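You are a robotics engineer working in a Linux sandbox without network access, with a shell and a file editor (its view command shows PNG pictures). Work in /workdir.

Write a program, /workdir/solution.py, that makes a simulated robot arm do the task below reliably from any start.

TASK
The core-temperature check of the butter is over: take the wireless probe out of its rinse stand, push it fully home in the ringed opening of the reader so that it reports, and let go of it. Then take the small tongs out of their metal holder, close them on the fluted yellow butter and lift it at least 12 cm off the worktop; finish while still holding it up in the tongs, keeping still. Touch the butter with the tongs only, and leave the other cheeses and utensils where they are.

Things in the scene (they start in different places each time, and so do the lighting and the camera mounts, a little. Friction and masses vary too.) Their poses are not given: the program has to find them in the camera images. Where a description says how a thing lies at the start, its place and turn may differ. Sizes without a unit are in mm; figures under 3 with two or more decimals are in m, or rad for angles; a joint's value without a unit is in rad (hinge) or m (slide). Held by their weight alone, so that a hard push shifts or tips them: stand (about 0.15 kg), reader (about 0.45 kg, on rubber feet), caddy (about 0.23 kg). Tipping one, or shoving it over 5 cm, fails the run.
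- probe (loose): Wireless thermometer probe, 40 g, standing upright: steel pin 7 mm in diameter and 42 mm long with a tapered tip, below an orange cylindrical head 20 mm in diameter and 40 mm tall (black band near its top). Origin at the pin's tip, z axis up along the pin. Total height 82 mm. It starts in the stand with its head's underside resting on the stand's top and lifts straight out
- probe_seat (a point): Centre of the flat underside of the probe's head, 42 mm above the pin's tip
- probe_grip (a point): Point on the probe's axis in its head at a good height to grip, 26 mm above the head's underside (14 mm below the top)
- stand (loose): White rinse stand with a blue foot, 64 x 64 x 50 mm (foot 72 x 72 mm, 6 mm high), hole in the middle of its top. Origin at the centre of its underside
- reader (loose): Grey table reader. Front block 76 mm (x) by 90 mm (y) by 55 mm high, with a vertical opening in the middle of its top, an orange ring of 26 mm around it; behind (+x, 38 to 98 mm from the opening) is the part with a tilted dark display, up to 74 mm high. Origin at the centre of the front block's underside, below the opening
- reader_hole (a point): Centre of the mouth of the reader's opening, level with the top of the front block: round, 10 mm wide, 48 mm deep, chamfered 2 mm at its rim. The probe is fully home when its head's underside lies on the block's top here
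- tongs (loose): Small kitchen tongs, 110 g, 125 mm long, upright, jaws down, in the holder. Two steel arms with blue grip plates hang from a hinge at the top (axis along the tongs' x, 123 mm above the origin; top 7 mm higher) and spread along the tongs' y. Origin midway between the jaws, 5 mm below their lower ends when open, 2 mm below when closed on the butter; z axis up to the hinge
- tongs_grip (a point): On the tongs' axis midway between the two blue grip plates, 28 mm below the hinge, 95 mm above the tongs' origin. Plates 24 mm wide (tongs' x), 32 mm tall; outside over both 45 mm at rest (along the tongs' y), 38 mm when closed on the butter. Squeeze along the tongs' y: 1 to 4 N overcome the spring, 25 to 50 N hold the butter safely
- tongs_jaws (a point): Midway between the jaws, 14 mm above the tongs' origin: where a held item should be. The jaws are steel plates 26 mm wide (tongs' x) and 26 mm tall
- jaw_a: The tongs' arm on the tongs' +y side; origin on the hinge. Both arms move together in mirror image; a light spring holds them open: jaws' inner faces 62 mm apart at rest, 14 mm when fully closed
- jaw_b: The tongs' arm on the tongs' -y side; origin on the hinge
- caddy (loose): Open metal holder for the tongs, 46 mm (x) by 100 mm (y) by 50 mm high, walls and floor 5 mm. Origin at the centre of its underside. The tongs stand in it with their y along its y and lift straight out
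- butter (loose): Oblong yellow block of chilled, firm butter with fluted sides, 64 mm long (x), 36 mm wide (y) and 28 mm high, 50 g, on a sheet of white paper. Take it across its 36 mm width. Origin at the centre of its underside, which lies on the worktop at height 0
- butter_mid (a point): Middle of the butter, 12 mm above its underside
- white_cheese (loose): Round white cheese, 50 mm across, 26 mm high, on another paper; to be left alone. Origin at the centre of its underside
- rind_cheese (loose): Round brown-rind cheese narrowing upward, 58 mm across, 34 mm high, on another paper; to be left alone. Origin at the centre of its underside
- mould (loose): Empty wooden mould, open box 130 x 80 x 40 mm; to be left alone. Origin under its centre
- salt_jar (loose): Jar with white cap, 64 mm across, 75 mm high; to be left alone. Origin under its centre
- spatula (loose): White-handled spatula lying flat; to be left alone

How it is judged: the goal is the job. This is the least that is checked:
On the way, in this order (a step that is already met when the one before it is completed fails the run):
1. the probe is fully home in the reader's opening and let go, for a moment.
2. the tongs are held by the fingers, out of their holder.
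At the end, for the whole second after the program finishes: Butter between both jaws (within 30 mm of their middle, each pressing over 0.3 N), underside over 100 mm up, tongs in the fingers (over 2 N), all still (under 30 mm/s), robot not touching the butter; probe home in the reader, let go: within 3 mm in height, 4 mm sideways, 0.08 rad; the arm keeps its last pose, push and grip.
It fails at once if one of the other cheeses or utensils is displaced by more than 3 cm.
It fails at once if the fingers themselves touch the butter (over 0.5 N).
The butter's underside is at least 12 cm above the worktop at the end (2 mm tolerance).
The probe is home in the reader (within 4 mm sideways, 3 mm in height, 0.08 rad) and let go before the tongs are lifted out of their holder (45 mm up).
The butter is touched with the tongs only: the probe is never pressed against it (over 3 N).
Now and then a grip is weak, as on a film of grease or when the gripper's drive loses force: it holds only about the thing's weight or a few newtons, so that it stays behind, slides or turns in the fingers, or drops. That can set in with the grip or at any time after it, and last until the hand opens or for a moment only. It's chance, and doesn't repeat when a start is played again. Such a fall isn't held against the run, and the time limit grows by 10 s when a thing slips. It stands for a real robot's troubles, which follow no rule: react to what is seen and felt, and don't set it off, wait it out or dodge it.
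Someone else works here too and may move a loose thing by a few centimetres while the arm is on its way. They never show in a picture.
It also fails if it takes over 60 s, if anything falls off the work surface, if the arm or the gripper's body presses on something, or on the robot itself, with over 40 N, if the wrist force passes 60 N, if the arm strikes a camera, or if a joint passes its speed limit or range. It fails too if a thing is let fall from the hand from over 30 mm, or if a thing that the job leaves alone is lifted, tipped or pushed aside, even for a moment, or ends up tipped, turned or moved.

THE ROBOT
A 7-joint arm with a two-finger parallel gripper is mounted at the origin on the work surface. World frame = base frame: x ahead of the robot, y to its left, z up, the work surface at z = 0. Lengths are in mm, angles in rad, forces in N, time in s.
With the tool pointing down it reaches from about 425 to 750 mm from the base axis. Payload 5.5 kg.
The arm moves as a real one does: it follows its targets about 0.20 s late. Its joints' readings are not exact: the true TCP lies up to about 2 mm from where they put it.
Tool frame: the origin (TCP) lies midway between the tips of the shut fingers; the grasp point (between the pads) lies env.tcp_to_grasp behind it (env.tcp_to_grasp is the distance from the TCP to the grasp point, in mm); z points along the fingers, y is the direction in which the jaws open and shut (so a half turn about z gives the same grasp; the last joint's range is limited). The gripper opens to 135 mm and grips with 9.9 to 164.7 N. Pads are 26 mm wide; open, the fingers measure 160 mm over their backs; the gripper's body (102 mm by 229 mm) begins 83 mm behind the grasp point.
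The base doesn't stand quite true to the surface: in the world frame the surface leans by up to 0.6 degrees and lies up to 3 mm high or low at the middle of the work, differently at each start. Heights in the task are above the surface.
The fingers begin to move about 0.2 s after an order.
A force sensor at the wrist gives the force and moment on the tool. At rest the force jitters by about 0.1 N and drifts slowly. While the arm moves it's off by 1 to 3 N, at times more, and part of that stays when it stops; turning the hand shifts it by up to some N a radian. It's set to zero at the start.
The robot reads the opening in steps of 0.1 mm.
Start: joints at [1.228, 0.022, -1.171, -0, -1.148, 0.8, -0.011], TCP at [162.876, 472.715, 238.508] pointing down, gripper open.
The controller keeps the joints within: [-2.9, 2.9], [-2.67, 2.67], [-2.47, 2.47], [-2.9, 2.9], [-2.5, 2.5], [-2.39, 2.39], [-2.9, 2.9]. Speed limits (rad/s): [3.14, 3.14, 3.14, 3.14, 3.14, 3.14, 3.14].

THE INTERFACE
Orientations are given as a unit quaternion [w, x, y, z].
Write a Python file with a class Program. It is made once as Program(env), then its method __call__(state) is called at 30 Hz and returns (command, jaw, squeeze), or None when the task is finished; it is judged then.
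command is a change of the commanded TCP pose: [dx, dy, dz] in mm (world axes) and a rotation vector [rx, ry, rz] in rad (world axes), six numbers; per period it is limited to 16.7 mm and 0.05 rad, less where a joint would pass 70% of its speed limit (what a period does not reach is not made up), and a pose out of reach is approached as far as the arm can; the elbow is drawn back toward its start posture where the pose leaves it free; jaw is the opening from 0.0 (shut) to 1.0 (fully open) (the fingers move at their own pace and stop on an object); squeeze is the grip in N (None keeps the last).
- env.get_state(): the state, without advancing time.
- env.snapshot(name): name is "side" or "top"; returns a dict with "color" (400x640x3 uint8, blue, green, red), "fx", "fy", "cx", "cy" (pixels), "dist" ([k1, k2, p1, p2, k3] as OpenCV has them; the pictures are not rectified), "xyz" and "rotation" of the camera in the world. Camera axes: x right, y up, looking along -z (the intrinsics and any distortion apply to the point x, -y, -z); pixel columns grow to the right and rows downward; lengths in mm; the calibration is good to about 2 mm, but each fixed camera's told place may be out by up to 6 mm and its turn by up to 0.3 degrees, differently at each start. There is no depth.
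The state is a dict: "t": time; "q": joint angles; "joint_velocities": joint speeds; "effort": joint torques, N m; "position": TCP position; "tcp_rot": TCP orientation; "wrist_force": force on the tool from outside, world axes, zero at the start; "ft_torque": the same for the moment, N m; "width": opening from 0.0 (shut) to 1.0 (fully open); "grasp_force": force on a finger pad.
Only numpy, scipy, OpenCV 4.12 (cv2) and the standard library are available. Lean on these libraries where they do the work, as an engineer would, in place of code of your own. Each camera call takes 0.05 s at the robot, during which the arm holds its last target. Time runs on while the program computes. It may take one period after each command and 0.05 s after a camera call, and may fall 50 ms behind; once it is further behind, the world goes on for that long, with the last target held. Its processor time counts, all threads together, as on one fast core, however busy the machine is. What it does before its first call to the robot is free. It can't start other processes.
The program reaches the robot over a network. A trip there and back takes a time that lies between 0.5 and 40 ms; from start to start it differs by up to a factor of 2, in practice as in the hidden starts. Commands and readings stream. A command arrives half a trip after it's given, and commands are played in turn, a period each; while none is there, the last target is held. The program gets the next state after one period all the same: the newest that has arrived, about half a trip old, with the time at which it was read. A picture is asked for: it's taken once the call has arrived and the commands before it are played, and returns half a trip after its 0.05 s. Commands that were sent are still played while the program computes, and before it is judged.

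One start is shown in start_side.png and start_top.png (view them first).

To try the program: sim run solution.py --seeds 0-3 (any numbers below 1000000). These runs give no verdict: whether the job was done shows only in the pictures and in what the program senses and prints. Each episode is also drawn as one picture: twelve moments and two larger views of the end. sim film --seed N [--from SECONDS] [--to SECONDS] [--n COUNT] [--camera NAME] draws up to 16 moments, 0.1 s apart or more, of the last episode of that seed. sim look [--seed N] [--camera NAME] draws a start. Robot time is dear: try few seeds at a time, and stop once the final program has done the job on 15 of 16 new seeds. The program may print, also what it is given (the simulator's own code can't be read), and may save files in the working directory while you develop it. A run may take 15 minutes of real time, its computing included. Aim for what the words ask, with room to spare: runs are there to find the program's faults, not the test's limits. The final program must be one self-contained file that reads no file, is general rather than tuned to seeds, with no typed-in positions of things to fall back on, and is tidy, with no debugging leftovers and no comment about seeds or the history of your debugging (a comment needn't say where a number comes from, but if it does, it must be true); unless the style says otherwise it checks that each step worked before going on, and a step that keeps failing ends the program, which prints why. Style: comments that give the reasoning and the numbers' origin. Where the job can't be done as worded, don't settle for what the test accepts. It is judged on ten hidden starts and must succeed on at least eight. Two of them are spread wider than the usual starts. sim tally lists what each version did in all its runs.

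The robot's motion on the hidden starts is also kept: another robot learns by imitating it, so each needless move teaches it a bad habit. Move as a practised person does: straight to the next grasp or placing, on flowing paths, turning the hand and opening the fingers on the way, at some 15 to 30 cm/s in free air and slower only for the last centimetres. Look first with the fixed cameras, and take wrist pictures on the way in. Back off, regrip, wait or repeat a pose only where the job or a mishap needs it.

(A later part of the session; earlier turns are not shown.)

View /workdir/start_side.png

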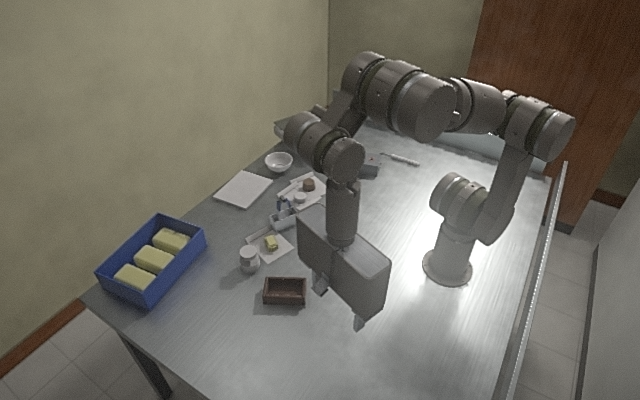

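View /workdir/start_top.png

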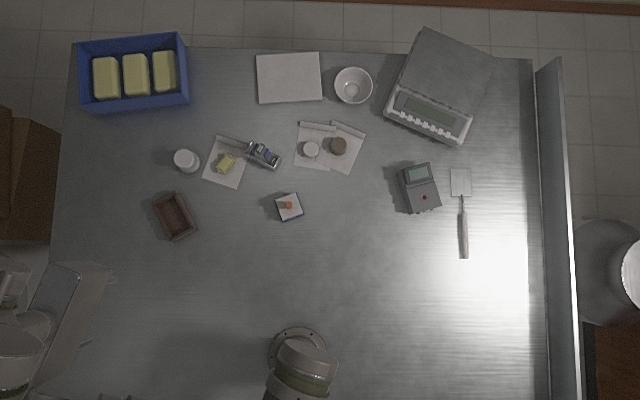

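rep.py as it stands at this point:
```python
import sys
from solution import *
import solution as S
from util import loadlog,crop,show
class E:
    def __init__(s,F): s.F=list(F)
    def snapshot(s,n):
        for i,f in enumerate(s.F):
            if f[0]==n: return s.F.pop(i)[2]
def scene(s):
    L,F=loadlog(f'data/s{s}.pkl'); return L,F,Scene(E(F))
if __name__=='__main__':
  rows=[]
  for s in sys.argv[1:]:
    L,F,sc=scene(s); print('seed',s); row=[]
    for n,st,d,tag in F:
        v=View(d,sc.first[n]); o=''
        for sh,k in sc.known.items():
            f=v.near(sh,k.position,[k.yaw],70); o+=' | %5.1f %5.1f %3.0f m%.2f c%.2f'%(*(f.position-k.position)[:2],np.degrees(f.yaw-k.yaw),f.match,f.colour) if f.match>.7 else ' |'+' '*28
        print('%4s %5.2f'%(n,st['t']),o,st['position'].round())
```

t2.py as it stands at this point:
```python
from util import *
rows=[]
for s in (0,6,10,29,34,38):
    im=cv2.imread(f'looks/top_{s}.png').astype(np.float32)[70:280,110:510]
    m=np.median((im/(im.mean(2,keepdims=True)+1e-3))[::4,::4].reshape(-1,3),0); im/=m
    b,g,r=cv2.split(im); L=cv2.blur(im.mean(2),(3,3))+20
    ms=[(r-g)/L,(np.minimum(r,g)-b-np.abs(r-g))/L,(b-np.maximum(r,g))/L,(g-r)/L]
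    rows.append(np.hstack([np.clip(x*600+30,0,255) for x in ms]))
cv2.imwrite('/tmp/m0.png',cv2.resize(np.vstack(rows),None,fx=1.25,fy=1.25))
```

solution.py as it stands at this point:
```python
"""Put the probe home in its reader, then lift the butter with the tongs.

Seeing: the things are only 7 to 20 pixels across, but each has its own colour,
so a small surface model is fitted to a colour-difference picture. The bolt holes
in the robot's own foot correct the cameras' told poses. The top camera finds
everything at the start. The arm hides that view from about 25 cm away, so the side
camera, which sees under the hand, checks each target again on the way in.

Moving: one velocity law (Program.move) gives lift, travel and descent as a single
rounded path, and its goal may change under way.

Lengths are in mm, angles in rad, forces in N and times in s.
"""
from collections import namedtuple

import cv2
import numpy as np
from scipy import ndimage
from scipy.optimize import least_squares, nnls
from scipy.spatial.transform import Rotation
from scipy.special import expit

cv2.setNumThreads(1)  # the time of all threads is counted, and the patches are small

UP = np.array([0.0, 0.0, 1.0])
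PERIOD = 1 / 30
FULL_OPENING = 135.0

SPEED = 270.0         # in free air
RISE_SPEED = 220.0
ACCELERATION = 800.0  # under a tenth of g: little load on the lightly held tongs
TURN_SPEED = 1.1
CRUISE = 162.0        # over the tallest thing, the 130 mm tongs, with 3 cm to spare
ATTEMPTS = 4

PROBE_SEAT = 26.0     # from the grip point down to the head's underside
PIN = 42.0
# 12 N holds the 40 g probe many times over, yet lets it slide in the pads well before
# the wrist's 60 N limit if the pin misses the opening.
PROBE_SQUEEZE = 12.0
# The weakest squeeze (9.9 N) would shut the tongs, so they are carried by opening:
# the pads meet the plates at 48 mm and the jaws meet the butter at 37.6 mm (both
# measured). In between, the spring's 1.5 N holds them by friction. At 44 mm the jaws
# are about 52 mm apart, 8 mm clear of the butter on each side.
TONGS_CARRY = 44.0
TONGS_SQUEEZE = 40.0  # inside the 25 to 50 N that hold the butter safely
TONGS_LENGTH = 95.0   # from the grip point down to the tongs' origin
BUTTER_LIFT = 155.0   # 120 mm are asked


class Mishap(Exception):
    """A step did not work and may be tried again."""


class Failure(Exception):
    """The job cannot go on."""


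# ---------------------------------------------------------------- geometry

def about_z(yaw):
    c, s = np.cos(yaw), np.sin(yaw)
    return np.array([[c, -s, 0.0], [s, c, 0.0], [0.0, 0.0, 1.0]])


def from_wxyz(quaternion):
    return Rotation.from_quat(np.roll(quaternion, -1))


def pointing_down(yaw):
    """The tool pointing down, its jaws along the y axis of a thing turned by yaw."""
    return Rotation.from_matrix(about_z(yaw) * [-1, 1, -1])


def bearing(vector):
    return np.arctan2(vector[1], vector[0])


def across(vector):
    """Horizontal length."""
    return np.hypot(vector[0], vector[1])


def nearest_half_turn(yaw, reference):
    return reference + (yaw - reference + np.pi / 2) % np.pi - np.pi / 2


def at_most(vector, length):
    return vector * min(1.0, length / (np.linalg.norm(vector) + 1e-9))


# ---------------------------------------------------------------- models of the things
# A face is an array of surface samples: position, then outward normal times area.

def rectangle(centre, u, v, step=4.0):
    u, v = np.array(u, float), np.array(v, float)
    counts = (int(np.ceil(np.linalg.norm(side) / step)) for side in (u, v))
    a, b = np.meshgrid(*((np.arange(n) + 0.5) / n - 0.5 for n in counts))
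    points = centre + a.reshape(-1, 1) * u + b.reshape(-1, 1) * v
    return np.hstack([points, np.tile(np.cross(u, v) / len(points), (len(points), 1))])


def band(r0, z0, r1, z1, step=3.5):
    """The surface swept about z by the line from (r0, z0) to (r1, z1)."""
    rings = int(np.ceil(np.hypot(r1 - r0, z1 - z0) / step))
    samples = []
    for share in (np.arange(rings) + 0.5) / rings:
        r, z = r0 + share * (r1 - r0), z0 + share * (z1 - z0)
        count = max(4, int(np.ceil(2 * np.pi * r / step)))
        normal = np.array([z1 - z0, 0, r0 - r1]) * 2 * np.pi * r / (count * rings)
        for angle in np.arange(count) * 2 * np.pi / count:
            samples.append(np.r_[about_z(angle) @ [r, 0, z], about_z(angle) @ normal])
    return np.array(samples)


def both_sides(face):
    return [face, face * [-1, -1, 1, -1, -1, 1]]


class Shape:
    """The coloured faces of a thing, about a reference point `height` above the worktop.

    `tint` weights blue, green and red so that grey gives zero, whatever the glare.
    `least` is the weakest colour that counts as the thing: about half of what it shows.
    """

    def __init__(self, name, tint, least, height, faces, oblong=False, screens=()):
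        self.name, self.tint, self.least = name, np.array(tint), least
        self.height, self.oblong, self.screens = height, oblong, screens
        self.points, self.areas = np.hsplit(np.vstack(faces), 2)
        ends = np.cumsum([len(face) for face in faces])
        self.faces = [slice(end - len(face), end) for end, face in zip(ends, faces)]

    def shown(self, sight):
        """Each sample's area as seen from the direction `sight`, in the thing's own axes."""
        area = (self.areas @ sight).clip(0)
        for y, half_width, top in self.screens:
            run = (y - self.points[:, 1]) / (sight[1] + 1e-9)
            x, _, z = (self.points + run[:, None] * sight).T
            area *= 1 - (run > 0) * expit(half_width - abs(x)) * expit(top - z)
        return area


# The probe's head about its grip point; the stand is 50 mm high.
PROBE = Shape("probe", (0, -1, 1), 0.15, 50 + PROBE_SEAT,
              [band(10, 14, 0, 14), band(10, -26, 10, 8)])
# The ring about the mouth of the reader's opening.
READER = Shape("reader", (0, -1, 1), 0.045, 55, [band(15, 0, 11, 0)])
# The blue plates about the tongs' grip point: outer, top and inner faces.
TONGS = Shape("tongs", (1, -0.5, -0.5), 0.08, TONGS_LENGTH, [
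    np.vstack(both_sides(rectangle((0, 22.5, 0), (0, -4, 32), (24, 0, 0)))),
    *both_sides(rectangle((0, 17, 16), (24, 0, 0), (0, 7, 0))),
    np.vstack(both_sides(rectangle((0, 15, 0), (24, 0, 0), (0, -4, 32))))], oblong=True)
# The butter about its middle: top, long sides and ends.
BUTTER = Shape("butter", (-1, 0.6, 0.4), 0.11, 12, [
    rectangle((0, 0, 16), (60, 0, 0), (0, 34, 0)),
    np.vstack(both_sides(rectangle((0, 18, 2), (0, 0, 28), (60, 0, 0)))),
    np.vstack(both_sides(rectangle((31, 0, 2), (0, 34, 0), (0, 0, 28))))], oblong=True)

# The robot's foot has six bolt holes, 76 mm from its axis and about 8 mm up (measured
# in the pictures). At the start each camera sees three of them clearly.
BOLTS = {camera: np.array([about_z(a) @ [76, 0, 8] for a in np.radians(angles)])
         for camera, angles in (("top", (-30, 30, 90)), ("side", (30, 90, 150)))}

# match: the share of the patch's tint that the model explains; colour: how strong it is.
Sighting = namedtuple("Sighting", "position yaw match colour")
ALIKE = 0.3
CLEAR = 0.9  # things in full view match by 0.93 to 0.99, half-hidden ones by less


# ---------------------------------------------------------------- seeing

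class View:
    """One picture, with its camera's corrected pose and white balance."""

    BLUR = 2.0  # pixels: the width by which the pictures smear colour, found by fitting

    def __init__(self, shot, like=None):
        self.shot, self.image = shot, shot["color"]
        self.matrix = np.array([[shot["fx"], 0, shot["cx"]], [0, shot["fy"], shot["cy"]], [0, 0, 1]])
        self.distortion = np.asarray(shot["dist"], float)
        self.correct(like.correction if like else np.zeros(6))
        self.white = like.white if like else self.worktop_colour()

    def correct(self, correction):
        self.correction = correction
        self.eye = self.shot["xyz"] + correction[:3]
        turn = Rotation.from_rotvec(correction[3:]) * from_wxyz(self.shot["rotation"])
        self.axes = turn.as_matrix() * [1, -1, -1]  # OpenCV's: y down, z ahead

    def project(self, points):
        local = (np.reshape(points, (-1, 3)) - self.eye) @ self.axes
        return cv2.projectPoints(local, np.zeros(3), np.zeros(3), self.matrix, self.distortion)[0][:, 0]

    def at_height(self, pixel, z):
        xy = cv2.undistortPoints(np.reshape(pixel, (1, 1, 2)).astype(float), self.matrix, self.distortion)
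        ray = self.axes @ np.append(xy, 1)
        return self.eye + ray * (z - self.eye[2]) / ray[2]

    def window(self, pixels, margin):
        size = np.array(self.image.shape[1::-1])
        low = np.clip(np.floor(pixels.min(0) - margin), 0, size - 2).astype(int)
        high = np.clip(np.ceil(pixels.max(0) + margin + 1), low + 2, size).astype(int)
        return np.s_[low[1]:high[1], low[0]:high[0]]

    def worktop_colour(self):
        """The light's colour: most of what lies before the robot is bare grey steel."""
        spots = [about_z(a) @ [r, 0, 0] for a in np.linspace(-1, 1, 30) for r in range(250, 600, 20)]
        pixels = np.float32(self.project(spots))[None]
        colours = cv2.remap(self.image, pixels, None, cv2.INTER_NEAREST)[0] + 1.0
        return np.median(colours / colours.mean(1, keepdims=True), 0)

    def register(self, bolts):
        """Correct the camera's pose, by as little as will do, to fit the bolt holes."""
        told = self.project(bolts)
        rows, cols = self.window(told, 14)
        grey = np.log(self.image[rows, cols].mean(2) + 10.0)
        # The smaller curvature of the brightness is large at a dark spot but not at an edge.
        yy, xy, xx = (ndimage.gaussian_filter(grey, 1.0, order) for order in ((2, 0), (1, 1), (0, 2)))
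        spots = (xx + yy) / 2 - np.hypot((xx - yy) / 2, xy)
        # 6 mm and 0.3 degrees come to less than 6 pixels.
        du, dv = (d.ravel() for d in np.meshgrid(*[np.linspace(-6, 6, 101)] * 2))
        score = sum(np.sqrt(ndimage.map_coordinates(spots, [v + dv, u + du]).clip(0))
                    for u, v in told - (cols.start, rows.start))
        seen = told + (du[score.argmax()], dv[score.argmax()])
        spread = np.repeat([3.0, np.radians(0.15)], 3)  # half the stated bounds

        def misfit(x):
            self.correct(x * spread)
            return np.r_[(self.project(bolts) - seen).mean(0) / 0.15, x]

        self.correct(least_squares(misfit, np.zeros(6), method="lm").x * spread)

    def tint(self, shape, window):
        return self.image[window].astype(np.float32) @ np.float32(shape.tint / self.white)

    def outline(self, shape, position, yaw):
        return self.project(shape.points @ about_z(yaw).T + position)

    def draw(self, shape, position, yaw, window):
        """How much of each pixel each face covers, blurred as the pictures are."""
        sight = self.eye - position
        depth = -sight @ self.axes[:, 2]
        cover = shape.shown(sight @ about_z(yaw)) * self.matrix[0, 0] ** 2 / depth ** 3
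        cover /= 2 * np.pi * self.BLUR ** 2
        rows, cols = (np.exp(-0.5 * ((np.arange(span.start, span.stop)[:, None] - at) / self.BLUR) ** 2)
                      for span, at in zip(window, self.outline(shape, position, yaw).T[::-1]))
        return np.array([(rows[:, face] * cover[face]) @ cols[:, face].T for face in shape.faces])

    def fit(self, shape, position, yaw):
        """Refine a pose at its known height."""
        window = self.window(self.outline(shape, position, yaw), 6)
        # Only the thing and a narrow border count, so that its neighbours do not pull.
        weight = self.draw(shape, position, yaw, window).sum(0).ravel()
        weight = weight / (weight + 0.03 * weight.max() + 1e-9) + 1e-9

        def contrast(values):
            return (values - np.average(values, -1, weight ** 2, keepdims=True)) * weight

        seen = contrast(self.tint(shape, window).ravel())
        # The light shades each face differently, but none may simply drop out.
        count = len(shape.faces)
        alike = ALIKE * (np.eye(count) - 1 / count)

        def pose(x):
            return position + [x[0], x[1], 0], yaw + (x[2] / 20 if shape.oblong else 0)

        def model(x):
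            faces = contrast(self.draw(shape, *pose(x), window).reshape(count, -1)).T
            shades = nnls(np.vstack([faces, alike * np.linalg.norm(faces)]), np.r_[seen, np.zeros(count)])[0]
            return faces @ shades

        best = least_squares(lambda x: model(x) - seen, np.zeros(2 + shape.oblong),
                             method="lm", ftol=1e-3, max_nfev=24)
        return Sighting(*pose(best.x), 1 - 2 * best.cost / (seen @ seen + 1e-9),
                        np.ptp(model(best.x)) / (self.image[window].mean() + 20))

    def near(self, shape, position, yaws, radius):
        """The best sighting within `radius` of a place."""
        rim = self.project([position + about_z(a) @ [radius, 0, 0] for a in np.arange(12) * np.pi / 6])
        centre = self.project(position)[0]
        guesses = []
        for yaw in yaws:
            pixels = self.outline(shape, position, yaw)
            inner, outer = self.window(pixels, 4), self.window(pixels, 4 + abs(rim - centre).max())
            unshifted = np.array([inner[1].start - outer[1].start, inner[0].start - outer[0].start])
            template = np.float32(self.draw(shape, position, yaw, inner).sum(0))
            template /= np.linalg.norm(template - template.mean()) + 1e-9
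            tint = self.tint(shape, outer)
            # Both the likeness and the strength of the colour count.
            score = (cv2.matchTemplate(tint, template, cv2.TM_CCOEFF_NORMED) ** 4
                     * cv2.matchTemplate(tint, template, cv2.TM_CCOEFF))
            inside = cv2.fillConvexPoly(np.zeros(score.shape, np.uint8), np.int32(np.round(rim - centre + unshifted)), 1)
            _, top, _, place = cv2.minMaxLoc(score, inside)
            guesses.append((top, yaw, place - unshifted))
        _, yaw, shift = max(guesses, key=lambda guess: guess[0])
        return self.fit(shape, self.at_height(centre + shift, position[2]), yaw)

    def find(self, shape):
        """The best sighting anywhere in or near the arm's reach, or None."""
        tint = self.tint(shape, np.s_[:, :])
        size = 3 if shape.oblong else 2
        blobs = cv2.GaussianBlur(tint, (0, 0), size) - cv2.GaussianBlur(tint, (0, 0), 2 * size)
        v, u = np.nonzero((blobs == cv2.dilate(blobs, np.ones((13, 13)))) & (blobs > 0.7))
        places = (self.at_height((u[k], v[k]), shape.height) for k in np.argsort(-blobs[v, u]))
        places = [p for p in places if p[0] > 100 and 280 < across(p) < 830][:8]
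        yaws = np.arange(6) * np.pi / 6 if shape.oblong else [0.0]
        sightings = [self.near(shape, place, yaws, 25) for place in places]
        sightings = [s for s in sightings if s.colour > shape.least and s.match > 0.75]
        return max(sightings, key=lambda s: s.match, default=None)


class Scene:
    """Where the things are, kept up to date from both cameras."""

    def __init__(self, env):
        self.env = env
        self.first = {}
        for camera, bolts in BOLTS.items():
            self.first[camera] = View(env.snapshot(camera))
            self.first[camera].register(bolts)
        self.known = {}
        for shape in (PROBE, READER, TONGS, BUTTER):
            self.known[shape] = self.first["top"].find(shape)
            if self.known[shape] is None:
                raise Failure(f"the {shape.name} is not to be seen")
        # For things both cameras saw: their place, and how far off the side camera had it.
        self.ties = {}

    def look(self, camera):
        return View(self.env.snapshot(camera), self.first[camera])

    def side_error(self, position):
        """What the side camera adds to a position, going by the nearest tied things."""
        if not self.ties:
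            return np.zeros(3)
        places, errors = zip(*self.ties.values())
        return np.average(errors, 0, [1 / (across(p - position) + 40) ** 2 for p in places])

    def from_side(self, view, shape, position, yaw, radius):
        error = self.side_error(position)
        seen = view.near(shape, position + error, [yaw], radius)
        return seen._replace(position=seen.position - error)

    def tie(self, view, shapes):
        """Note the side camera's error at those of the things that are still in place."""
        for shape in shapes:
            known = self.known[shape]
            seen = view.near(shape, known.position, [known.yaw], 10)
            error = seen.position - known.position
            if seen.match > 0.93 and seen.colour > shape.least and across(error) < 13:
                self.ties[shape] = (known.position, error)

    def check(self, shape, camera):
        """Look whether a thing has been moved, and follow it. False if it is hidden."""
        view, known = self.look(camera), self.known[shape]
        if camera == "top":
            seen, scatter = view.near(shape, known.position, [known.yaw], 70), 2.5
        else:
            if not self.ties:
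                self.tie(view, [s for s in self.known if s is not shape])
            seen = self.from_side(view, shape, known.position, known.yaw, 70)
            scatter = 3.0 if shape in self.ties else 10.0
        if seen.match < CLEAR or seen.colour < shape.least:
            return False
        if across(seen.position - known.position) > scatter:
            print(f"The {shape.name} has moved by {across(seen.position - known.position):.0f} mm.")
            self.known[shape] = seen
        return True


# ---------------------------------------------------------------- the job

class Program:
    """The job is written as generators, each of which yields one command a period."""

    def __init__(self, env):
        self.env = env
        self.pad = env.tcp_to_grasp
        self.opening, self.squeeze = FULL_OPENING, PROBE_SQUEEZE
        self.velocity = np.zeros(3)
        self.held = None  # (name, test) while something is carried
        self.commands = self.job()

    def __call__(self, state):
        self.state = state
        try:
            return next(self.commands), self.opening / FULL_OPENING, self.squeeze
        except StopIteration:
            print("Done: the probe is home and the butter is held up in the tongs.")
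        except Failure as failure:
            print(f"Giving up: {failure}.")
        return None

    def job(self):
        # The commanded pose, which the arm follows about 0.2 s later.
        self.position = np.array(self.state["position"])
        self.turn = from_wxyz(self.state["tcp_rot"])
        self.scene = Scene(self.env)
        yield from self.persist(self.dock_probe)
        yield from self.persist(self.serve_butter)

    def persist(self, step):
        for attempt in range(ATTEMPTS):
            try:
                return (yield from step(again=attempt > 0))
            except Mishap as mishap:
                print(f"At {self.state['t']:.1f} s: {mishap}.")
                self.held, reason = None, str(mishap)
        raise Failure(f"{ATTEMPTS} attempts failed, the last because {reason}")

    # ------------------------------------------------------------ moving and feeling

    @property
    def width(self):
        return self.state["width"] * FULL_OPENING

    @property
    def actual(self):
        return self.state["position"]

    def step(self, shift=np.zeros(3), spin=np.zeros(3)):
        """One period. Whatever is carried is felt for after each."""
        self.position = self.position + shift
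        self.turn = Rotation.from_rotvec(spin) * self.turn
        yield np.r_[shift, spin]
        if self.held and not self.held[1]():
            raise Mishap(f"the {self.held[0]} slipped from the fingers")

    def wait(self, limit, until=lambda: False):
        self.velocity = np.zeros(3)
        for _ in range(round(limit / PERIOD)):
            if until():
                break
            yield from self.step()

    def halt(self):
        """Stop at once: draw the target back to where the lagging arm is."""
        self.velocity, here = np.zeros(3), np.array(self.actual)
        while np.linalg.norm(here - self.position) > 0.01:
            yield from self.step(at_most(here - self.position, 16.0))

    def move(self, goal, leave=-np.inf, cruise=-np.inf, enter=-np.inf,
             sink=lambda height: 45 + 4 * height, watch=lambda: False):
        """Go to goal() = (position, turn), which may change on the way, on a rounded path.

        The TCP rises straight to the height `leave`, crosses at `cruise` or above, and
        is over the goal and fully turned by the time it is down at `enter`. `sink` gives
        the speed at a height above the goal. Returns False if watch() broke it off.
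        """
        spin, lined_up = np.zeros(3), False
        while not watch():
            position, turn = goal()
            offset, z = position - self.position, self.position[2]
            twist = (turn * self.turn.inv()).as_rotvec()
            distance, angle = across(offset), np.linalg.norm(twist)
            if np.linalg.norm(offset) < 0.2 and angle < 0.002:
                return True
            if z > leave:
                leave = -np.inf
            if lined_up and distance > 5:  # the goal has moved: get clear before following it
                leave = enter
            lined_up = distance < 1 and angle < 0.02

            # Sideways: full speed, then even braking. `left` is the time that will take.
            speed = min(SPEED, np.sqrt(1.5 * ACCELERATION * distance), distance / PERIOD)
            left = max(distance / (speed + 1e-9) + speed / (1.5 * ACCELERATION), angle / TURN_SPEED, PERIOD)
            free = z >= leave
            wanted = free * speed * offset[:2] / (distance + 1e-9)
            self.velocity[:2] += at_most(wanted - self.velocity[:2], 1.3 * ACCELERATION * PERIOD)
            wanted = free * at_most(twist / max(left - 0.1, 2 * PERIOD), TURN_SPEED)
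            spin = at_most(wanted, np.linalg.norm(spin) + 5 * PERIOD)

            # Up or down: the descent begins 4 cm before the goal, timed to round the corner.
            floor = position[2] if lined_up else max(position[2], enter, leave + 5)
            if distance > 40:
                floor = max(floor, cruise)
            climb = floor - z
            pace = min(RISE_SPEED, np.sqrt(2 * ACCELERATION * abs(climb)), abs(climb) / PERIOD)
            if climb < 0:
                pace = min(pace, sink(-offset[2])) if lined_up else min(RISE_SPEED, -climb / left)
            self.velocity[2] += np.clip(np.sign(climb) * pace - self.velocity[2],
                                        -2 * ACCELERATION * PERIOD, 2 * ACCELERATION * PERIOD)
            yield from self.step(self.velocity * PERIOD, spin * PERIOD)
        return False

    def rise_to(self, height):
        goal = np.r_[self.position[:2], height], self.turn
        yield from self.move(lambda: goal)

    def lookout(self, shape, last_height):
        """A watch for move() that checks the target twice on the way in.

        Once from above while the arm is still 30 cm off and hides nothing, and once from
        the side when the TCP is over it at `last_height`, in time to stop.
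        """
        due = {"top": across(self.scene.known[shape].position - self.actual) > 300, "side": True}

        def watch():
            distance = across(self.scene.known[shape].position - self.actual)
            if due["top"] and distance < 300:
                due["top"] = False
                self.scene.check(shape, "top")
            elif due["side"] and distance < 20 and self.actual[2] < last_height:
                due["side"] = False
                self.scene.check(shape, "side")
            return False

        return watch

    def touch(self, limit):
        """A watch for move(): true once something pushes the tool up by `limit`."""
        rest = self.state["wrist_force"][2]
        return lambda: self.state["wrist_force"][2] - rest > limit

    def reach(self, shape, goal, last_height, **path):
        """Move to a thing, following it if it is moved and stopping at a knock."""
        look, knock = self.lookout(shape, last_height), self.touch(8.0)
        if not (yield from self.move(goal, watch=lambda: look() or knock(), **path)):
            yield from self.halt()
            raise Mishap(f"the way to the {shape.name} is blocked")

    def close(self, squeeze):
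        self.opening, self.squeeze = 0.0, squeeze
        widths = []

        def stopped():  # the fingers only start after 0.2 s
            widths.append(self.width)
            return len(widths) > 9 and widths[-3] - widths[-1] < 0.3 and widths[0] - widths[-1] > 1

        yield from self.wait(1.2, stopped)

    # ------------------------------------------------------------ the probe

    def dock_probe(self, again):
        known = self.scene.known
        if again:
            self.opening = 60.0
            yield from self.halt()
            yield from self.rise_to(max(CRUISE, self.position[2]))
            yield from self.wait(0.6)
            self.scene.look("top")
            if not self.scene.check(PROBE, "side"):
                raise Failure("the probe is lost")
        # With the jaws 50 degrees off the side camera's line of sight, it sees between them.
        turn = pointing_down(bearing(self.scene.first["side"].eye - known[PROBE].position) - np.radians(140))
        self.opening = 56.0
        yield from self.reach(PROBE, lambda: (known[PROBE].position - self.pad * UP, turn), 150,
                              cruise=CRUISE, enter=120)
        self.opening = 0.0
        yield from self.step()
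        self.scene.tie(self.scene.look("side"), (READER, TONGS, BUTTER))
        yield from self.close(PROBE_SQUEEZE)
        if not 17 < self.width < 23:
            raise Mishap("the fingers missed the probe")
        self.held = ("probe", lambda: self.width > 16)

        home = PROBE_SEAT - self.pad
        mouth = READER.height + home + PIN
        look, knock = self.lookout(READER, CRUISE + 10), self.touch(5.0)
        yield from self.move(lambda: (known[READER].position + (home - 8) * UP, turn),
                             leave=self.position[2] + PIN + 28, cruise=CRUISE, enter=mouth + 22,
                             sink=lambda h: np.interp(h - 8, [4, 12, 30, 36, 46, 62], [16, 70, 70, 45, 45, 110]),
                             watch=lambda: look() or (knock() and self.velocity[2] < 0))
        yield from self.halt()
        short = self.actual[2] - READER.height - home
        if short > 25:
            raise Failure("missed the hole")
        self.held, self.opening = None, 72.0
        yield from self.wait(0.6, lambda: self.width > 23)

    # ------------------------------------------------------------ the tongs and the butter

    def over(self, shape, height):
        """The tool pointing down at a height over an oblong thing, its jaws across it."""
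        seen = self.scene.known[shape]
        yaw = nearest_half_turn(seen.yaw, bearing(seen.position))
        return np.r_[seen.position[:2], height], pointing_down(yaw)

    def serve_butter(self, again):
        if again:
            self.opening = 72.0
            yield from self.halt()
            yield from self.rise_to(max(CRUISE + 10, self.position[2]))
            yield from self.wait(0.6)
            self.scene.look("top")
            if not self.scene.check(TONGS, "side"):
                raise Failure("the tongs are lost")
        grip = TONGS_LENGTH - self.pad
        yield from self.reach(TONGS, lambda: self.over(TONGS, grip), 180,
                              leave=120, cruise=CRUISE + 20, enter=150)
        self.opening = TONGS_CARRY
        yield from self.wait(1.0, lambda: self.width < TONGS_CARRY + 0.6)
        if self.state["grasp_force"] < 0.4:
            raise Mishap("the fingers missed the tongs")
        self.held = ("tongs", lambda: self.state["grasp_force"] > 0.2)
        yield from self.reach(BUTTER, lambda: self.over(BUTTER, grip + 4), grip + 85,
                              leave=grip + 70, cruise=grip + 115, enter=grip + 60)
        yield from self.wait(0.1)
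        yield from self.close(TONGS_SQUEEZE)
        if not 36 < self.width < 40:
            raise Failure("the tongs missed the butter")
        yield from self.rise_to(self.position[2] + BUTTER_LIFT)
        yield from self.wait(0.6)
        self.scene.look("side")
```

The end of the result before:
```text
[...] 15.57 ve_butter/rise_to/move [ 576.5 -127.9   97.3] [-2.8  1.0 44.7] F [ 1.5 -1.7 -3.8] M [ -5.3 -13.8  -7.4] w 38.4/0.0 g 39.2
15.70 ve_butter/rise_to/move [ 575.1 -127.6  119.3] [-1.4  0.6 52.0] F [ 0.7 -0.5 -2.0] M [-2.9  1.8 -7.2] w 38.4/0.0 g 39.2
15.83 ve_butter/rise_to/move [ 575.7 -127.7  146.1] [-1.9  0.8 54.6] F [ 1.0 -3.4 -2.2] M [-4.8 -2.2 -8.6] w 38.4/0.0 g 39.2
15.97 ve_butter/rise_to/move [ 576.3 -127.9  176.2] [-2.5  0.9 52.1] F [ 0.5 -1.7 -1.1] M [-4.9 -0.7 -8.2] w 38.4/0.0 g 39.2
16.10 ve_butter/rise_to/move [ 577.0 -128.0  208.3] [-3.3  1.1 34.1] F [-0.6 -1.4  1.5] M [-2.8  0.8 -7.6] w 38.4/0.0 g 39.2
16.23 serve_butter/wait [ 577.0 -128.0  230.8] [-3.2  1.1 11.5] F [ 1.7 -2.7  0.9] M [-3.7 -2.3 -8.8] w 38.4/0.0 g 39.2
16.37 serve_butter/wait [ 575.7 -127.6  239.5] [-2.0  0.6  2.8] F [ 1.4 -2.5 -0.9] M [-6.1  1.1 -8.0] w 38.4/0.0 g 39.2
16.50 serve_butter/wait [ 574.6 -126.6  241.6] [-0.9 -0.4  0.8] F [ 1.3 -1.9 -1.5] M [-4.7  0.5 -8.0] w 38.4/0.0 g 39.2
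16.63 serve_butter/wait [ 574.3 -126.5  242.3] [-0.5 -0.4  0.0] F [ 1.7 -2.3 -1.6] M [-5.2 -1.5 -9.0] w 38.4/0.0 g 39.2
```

```bash
cd /workdir; cat > ed.py <<'E'
class Ed:
    def __init__(s): s.s=open('/workdir/solution.py').read()
    def r(s,a,b): assert s.s.count(a)==1,(s.s.count(a),a); s.s=s.s.replace(a,b)
    def span(s,a,b,new):
        i=s.s.index(a); j=s.s.index(b,i) if b else len(s.s); s.s=s.s[:i]+new+s.s[j:]
    def w(s): open('/workdir/solution.py','w').write(s.s)
E
python3 - <<'E'
from ed import Ed
e=Ed()
e.span("# The blue plates about","# The robot's foot",'''# The blue plates about the tongs' grip point: outer faces, tops and edges. From the side,
# the hinge and the arms hide much of the far plate.
TONGS = Shape("tongs", (1, -0.5, -0.5), 0.08, TONGS_LENGTH, [
    both_sides(rectangle((0, 22.5, 1), (0, -4, 32), (24, 0, 0))),
    both_sides(rectangle((0, 16.5, 16.5), (24, 0, 0), (0, 8, 1))),
    both_sides(rectangle((12, 18.5, 0.5), (0, 8, 1), (0, -4, 32)),
               rectangle((-12, 18.5, 0.5), (0, -4, 32), (0, 8, 1)))],
    oblong=True, screens=[(0, 14, 36)])
# The butter about its middle: top, long sides and ends. Its flutes make it look tapered.
BUTTER = Shape("butter", (-1, 0.6, 0.4), 0.11, 12, [
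    rectangle((0, 0, 15), (52, 0, 0), (0, 28, 0)),
    both_sides(rectangle((0, 16, 1.5), (0, -4, 27), (57, 0, 0))),
    both_sides(rectangle((28.5, 0, 1.5), (0, 32, 0), (-5, 0, 27)))], oblong=True)

''')
e.span("def both_sides","class Shape",'''def both_sides(*faces):
    """Faces together with their copies turned half about z."""
    samples = np.vstack(faces)
    return np.vstack([samples, samples * [-1, -1, 1, -1, -1, 1]])


''')
e.r("ALIKE = 0.3\n",""); e.r("ALIKE *","0.25 *")
e.span("CLEAR = 0.9","\n","CLEAR = 0.8  # things in full view match by 0.9 or more")
e.span("    def tie(self","# ---------------------------------------------------------------- the job",'''    def tie(self, view):
        """Note the side camera's error at the things that it sees still in their places.

        That error is much the same everywhere, so a thing that disagrees with the others
        has been moved or is partly hidden.
        """
        errors = {}
        for shape, known in self.known.items():
            if shape not in self.ties and shape not in self.moved:
                seen = view.near(shape, known.position, [known.yaw], 12)
                if shape.accepts(seen):
                    errors[shape] = seen.position - known.position
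        usual = np.median([np.zeros(3), *errors.values(), *(e for _, e in self.ties.values())], 0)
        for shape, error in errors.items():
            if across(error - usual) < 8:
                self.ties[shape] = (self.known[shape].position, error)

    def follow(self, shape, scatter=None):
        """Look from the side whether a thing has been moved; if so, note where to."""
        view, known = self.look("side"), self.known[shape]
        if not self.ties:
            self.tie(view)
        seen = self.from_side(view, shape, known.position, known.yaw, 65)
        shift = across(seen.position - known.position)
        if not shape.accepts(seen) or shift < (scatter or (7 if shape in self.ties else 9)):
            return False
        print(f"Following the {shape.name}, moved by {shift:.0f} mm.")
        self.known[shape] = seen
        self.moved.add(shape)
        return True


''')
e.r("        self.ties = {}\n","        self.ties = {}\n        self.moved = set()\n")
e.r('''    def shown(self''','''    def accepts(self, sighting):
        return sighting.match > CLEAR and sighting.colour > self.least

    def shown(self''')
e.r("        sightings = [s for s in sightings if s.colour > shape.least and s.match > 0.75]\n        return max(sightings,","        return max(filter(shape.accepts, sightings),")
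e.span("    def lookout","    def touch",'''    def lookout(self, shape, height):
        """A watch for move() that checks the target once, as late as still leaves time to stop."""
        due = True

        def watch():
            nonlocal due
            if due and self.actual[2] < height and across(self.scene.known[shape].position - self.actual) < 20:
                due = False
                self.scene.follow(shape)
            return False

        return watch

''')
e.r("sink=lambda height: 45 + 4 * height","sink=lambda height: min(150, 45 + 4 * height)")
e.r("else min(RISE_SPEED, -climb / left)","else min(150, -climb / left)")
e.r('self.scene.tie(self.scene.look("side"), (READER, TONGS, BUTTER))','self.scene.moved.add(PROBE)\n        self.scene.tie(self.scene.look("side"))')
# temporary: after a mishap, stand aside and record what is to be seen
e.span("        if again:\n            self.opening = 60.0","        # With the jaws 50",'''        if again:
            yield from self.survey()
''')
e.span("        if again:\n            self.opening = 72.0","        grip = TONGS_LENGTH",'''        if again:
            yield from self.survey()
''')
e.r("    # ------------------------------------------------------------ the probe\n",'''    def survey(self):
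        self.scene.look("side")
        yield from self.halt()
        yield from self.wait(0.6)
        self.scene.look("side")
        self.opening = 72.0
        goal = about_z(bearing(self.position) + 0.8) @ [480, 0, 220], self.turn
        yield from self.move(lambda: goal, leave=150)
        yield from self.wait(0.4)
        self.scene.look("top")
        self.scene.look("side")
        raise Failure("surveyed")

    # ------------------------------------------------------------ the probe
''')
e.r("grip + 4), grip + 85,","grip + 4), grip + 92,")
e.w()
E
cat > t7.py <<'E'
from rep import *
import pickle
D=pickle.load(open('data/cap1.pkl','rb'))
for s in range(40):
    shot=dict(D['top'][0]); shot['color']=cv2.imread(f'looks/top_{s}.png'); v=View(shot); o=''
    for sh in (PROBE,READER,TONGS,BUTTER):
        A=[]; n=View.near
        v.near=lambda *a:(A.append(n(v,*a)),A[-1])[1]
        f=v.find(sh); g=max([a for a in A if across(a.position-f.position)>8 and a.colour>sh.least*.7]+[Sighting(0,0,0,0)],key=lambda a:a.match)
        o+=' | %4.0f %4.0f %3.0f m%.2f c%.2f (%.2f %.2f)'%(*f.position[:2],np.degrees(nearest_half_turn(f.yaw,0)),f.match,f.colour,g.match,g.colour)
    print('%2d'%s,o)
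E
export OMP_NUM_THREADS=1; python3 t7.py; python3 rep.py 2 3 4 6 | grep -v top
```

```text
 0  |  501  -92   0 m0.99 c0.23 (0.00 0.00) |  423 -191   0 m0.93 c0.08 (0.56 0.07) |  474  251 -19 m0.97 c0.21 (0.22 0.08) |  671   36  17 m0.99 c0.22 (0.67 0.14)
 1  |  547  -47   0 m1.00 c0.27 (0.00 0.00) |  473 -206   0 m0.95 c0.09 (0.60 0.09) |  486  360  -5 m0.97 c0.29 (0.49 0.21) |  649   63   3 m0.99 c0.21 (0.70 0.15)
 2  |  439  -43   0 m0.99 c0.24 (0.00 0.00) |  527 -301   0 m0.97 c0.08 (0.49 0.04) |  470  359   5 m0.91 c0.12 (0.49 0.12) |  687  198   4 m0.99 c0.22 (0.61 0.15)
 3  |  550 -149   0 m0.99 c0.27 (0.00 0.00) |  357 -367   0 m0.97 c0.08 (0.74 0.04) |  528  144  23 m0.98 c0.18 (0.75 0.10) |  667  -85  29 m0.99 c0.22 (0.67 0.15)
 4  |  607   48   0 m1.00 c0.29 (0.00 0.00) |  402 -185   0 m0.97 c0.10 (0.75 0.04) |  483  179 -10 m0.97 c0.26 (0.70 0.11) |  581 -241  29 m0.99 c0.22 (0.70 0.17)
 5  |  435   31   0 m0.99 c0.26 (0.00 0.00) |  489 -248   0 m0.98 c0.10 (0.42 0.04) |  537  206  15 m0.91 c0.20 (0.52 0.18) |  691  -96  -4 m0.99 c0.22 (0.65 0.13)
 6  |  497   -1   0 m0.99 c0.21 (0.00 0.00) |  527 -240   0 m0.97 c0.07 (0.64 0.06) |  521  351  18 m0.98 c0.20 (0.70 0.07) |  569 -129  13 m0.99 c0.16 (0.78 0.09)
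 7  |  519 -106   0 m0.99 c0.24 (0.60 0.12) |  545 -263   0 m0.98 c0.10 (0.66 0.11) |  407  302   1 m0.99 c0.27 (0.87 0.07) |  597  118 -36 m0.99 c0.22 (0.64 0.09)
 8  |  450  -85   0 m0.99 c0.24 (0.58 0.12) |  360 -289   0 m0.98 c0.08 (0.56 0.10) |  562  267  -6 m0.98 c0.28 (0.62 0.08) |  679  214 -10 m0.99 c0.20 (0.76 0.09)
 9  |  524  -25   0 m0.99 c0.26 (0.00 0.00) |  367 -201   0 m0.97 c0.08 (0.85 0.04) |  513  287  17 m0.96 c0.19 (0.76 0.08) |  680  197   5 m0.99 c0.22 (0.62 0.14)
10  |  605   40   0 m0.99 c0.23 (0.00 0.00) |  394 -219   0 m0.97 c0.07 (0.51 0.04) |  578  220  20 m0.94 c0.17 (0.63 0.11) |  706   92 -40 m0.99 c0.18 (0.61 0.11)
11  |  516  -55   0 m0.99 c0.29 (0.00 0.00) |  532 -334   0 m0.99 c0.10 (0.80 0.04) |  527  116  15 m0.97 c0.29 (0.79 0.11) |  518 -175 -17 m0.99 c0.18 (0.67 0.15)
12  |  440   56   0 m0.99 c0.22 (0.00 0.00) |  397 -128   0 m0.96 c0.09 (0.81 0.04) |  502  305  -5 m0.99 c0.31 (0.70 0.09) |  558  -69 -42 m0.99 c0.19 (0.60 0.13)
13  |  528  -82   0 m0.99 c0.22 (0.00 0.00) |  387 -268   0 m0.95 c0.07 (0.58 0.03) |  512  117  -7 m0.95 c0.14 (0.53 0.08) |  647  171  15 m0.99 c0.18 (0.62 0.13)
14  |  639   54   0 m0.99 c0.25 (0.00 0.00) |  341 -300   0 m0.97 c0.09 (0.79 0.04) |  593  186  -2 m0.98 c0.27 (0.56 0.07) |  666 -111  -9 m0.99 c0.21 (0.65 0.13)
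15  |  492   96   0 m0.99 c0.21 (0.00 0.00) |  367 -292   0 m0.98 c0.06 (0.83 0.03) |  513  250  20 m0.98 c0.24 (0.81 0.08) |  595 -183 -32 m0.99 c0.17 (0.59 0.09)
16  |  463   12   0 m0.99 c0.26 (0.54 0.14) |  364 -214   0 m0.96 c0.08 (0.63 0.13) |  333  321  32 m0.99 c0.42 (0.63 0.09) |  540 -227  25 m0.99 c0.19 (0.63 0.12)
17  |  472  -41   0 m0.99 c0.25 (0.00 0.00) |  431 -268   0 m0.98 c0.09 (0.78 0.04) |  515  286 -29 m0.97 c0.17 (0.63 0.08) |  727   29  -2 m0.99 c0.20 (0.68 0.12)
18  |  492   32   0 m0.99 c0.25 (0.55 0.11) |  477 -292   0 m0.97 c0.08 (0.53 0.09) |  467  294 -30 m0.99 c0.42 (0.65 0.10) |  725   65  -0 m0.99 c0.22 (0.67 0.14)
19  |  500  -79   0 m0.99 c0.23 (0.00 0.00) |  403 -260   0 m0.95 c0.07 (0.58 0.07) |  454  248   8 m0.99 c0.25 (0.90 0.06) |  689  -55  -3 m0.99 c0.19 (0.57 0.11)
20  |  564   69   0 m0.99 c0.25 (0.51 0.11) |  380 -239   0 m0.97 c0.07 (0.72 0.03) |  433  265  16 m0.98 c0.31 (0.60 0.08) |  608  -43   6 m0.99 c0.21 (0.67 0.15)
21  |  521 -118   0 m0.99 c0.26 (0.00 0.00) |  475 -279   0 m0.98 c0.09 (0.58 0.05) |  462  250  11 m0.97 c0.14 (0.46 0.18) |  625 -177  -2 m0.99 c0.18 (0.61 0.12)
22  |  484  -33   0 m0.99 c0.23 (0.00 0.00) |  458 -223   0 m0.96 c0.09 (0.64 0.07) |  544  309  17 m0.98 c0.19 (0.53 0.21) |  608 -146   1 m0.99 c0.22 (0.73 0.08)
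23  |  508   48   0 m0.99 c0.24 (0.00 0.00) |  408 -184   0 m0.96 c0.08 (0.66 0.07) |  440  151  -9 m0.97 c0.27 (0.69 0.07) |  724  119 -27 m0.99 c0.19 (0.63 0.12)
24  |  539   23   0 m0.99 c0.25 (0.00 0.00) |  391 -182   0 m0.96 c0.07 (0.77 0.04) |  592  192   2 m0.95 c0.12 (0.52 0.14) |  701   43 -43 m0.99 c0.20 (0.60 0.13)
25  |  503 -131   0 m0.99 c0.24 (0.00 0.00) |  536 -266   0 m0.97 c0.06 (0.53 0.06) |  464  219   1 m0.97 c0.20 (0.52 0.20) |  722  -24 -13 m0.99 c0.19 (0.68 0.11)
26  |  559  -98   0 m0.99 c0.24 (0.00 0.00) |  367 -314   0 m0.98 c0.08 (0.58 0.08) |  449  221 -14 m0.97 c0.21 (0.76 0.10) |  712  -55   0 m0.99 c0.19 (0.67 0.16)
27  |  454  -72   0 m0.99 c0.24 (0.00 0.00) |  454 -214   0 m0.97 c0.08 (0.53 0.07) |  549  309 -11 m0.99 c0.31 (0.50 0.22) |  602   57 -32 m0.99 c0.21 (0.63 0.13)
28  |  561   30   0 m0.99 c0.25 (0.00 0.00) |  395 -156   0 m0.98 c0.09 (0.79 0.04) |  414  233 -12 m0.99 c0.29 (0.52 0.23) |  536 -248  -6 m0.99 c0.18 (0.71 0.14)
29  |  447  -53   0 m0.99 c0.24 (0.00 0.00) |  519 -285   0 m0.97 c0.09 (0.87 0.05) |  408  276 -18 m0.94 c0.17 (0.60 0.06) |  644 -145  16 m0.99 c0.19 (0.79 0.09)
30  |  507   85   0 m0.99 c0.23 (0.00 0.00) |  441 -282   0 m0.97 c0.07 (0.81 0.04) |  463  331  14 m0.99 c0.32 (0.53 0.19) |  637  152 -39 m0.99 c0.20 (0.63 0.12)
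31  |  471   -5   0 m1.00 c0.29 (0.00 0.00) |  530 -256   0 m0.97 c0.13 (0.74 0.04) |  411  270 -24 m0.98 c0.33 (0.78 0.10) |  601   52   7 m0.99 c0.21 (0.60 0.14)
32  |  547   54   0 m0.99 c0.24 (0.00 0.00) |  364 -335   0 m0.98 c0.09 (0.56 0.07) |  449  276   2 m0.87 c0.13 (0.74 0.07) |  608  178  27 m0.99 c0.20 (0.60 0.14)
33  |  537  -60   0 m1.00 c0.29 (0.00 0.00) |  347 -277   0 m0.94 c0.09 (0.77 0.04) |  543  234  17 m0.93 c0.18 (0.85 0.10) |  669 -285  19 m0.99 c0.20 (0.67 0.08)
34  |  539   96   0 m0.99 c0.22 (0.00 0.00) |  463 -307   0 m0.98 c0.07 (0.82 0.03) |  430  310  27 m0.99 c0.27 (0.73 0.06) |  621  277  -9 m0.99 c0.18 (0.66 0.12)
35  |  559  -33   0 m0.99 c0.25 (0.00 0.00) |  382 -333   0 m0.96 c0.08 (0.51 0.07) |  491  160 -25 m0.98 c0.26 (0.78 0.11) |  615   83  11 m0.99 c0.18 (0.86 0.09)
36  |  496   73   0 m0.99 c0.21 (0.59 0.11) |  371 -261   0 m0.98 c0.09 (0.56 0.09) |  410  277 -14 m0.96 c0.20 (0.34 0.07) |  555  -49  18 m0.99 c0.19 (0.68 0.11)
37  |  488   52   0 m0.99 c0.25 (0.00 0.00) |  436 -395   0 m0.98 c0.10 (0.56 0.06) |  506  191 -16 m0.97 c0.23 (0.58 0.11) |  598 -108 -16 m0.99 c0.23 (0.64 0.09)
38  |  598 -108   0 m0.99 c0.23 (0.00 0.00) |  449 -244   0 m0.97 c0.08 (0.51 0.06) |  415  166  -3 m0.99 c0.26 (0.00 0.00) |  611   44 -14 m0.99 c0.19 (0.61 0.11)
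39  |  429   17   0 m0.99 c0.25 (0.55 0.12) |  498 -189   0 m0.95 c0.08 (0.63 0.12) |  517  271  -1 m0.98 c0.23 (0.55 0.07) |  626  159   6 m0.99 c0.19 (0.65 0.13)
seed 2
side  0.00  |                             |                             |   1.9  -4.0  -1 m0.98 c0.42 |  -2.5  -3.6   1 m0.99 c0.20 [163. 472. 238.]
side  3.08  |  -1.5   3.2   0 m0.98 c0.24 | -67.1  31.3   0 m0.79 c0.07 |   2.3  -4.2   0 m0.98 c0.43 |  -2.9  -3.6  -0 m0.98 c0.20 [434. -50. 145.]
side  3.52  |  -2.2   1.8   0 m0.98 c0.21 |                             |   2.4  -4.2   0 m0.98 c0.43 |  -3.0  -3.6  -0 m0.99 c0.20 [439. -59.  76.]
side  5.74  |                             |  13.1  -6.9   0 m0.94 c0.06 |   2.3  -4.2   1 m0.98 c0.43 |  -3.0  -3.7  -0 m0.98 c0.20 [ 533. -302.  150.]
seed 3
side  0.00  |                             |  -2.0   3.8   0 m0.98 c0.10 | -12.3   5.2 -52 m0.91 c0.14 |  -2.7   2.1   2 m0.99 c0.20 [163. 472. 238.]
side  3.43  |  -0.3   0.5   0 m0.97 c0.23 |  -1.4   4.8   0 m0.97 c0.09 |   0.1   1.4   2 m0.99 c0.32 |  -2.1   2.2   2 m0.99 c0.19 [ 529. -121.  147.]
side  3.88  |   0.4  -4.2   0 m0.96 c0.16 | -13.5  24.5   0 m0.97 c0.10 |   0.2   1.2   2 m0.99 c0.33 |  -2.1   2.2   3 m0.99 c0.19 [ 537. -131.   78.]
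side  6.11  |                             | -13.4  24.8   0 m0.97 c0.09 |   0.1   1.2   2 m0.99 c0.32 |  -2.4   2.1   2 m0.99 c0.19 [ 364. -341.  156.]
side 11.01  |                             |                             |  -0.4   1.5   1 m0.99 c0.32 |                             [496. 142. 172.]
seed 4
side  0.00  |   0.5   2.6   0 m0.93 c0.23 |                             |   9.3   6.0  36 m0.93 c0.21 |                             [163. 472. 238.]
side  3.07  |   0.4   2.4   0 m0.94 c0.22 |   3.6   2.1   0 m0.98 c0.11 |  -1.4   2.6  -7 m0.93 c0.17 |   0.5   8.0  -1 m0.98 c0.23 [602.  63. 147.]
side  3.52  |   0.3   1.9   0 m0.94 c0.20 |   3.9   2.0   0 m0.98 c0.11 |  -5.0   4.5 -13 m0.93 c0.18 |   0.5   8.2  -1 m0.99 c0.23 [613.  56.  78.]
side  5.92  |                             |   4.5   1.5   0 m0.98 c0.11 |  -0.3   2.2  -2 m0.93 c0.18 |   0.0   8.2  -3 m0.98 c0.23 [ 425. -173.  154.]
side  9.70  |                             |                             |  -8.9   6.5 -22 m0.93 c0.17 | -17.9  10.6 -87 m0.95 c0.25 [479. 164. 169.]
side 13.18  |                             |                             |                             |   0.8   8.4  -2 m0.98 c0.24 [ 592. -223.  167.]
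side 15.43  |                             |                             |                             |                             [ 594. -234.  242.]
seed 6
side  0.00  |   3.0  -4.1   0 m0.97 c0.20 |                             |   7.7  -8.2  -3 m0.97 c0.38 |   0.1   5.9 -15 m0.84 c0.24 [163. 472. 238.]
side  3.00  |   3.2  -4.6   0 m0.97 c0.19 |   0.1  -4.4   0 m0.94 c0.08 |   7.7  -7.5  -4 m0.97 c0.38 | -12.8  -2.5 -45 m0.90 c0.26 [498.  -5. 149.]
side  3.45  |   2.5  -4.2   0 m0.96 c0.20 |                             |   7.6  -7.8  -4 m0.97 c0.38 |  -1.8   5.5 -75 m0.96 c0.28 [505. -14.  78.]
side  5.51  |                             |  -0.1  -4.2   0 m0.93 c0.08 |   7.7  -7.8  -4 m0.97 c0.37 |   2.2  -1.5  -3 m0.97 c0.20 [ 539. -235.  151.]
side 10.11  |                             |                             |   7.6  -7.5  -3 m0.97 c0.38 |   2.1  -1.3  -1 m0.97 c0.20 [518. 316. 174.]
side 13.78  |                             |                             |                             |   1.7  -1.0  -4 m0.97 c0.20 [ 576. -130.  166.]
side 16.73  |                             |                             |                             |                             [ 574. -126.  243.]
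```

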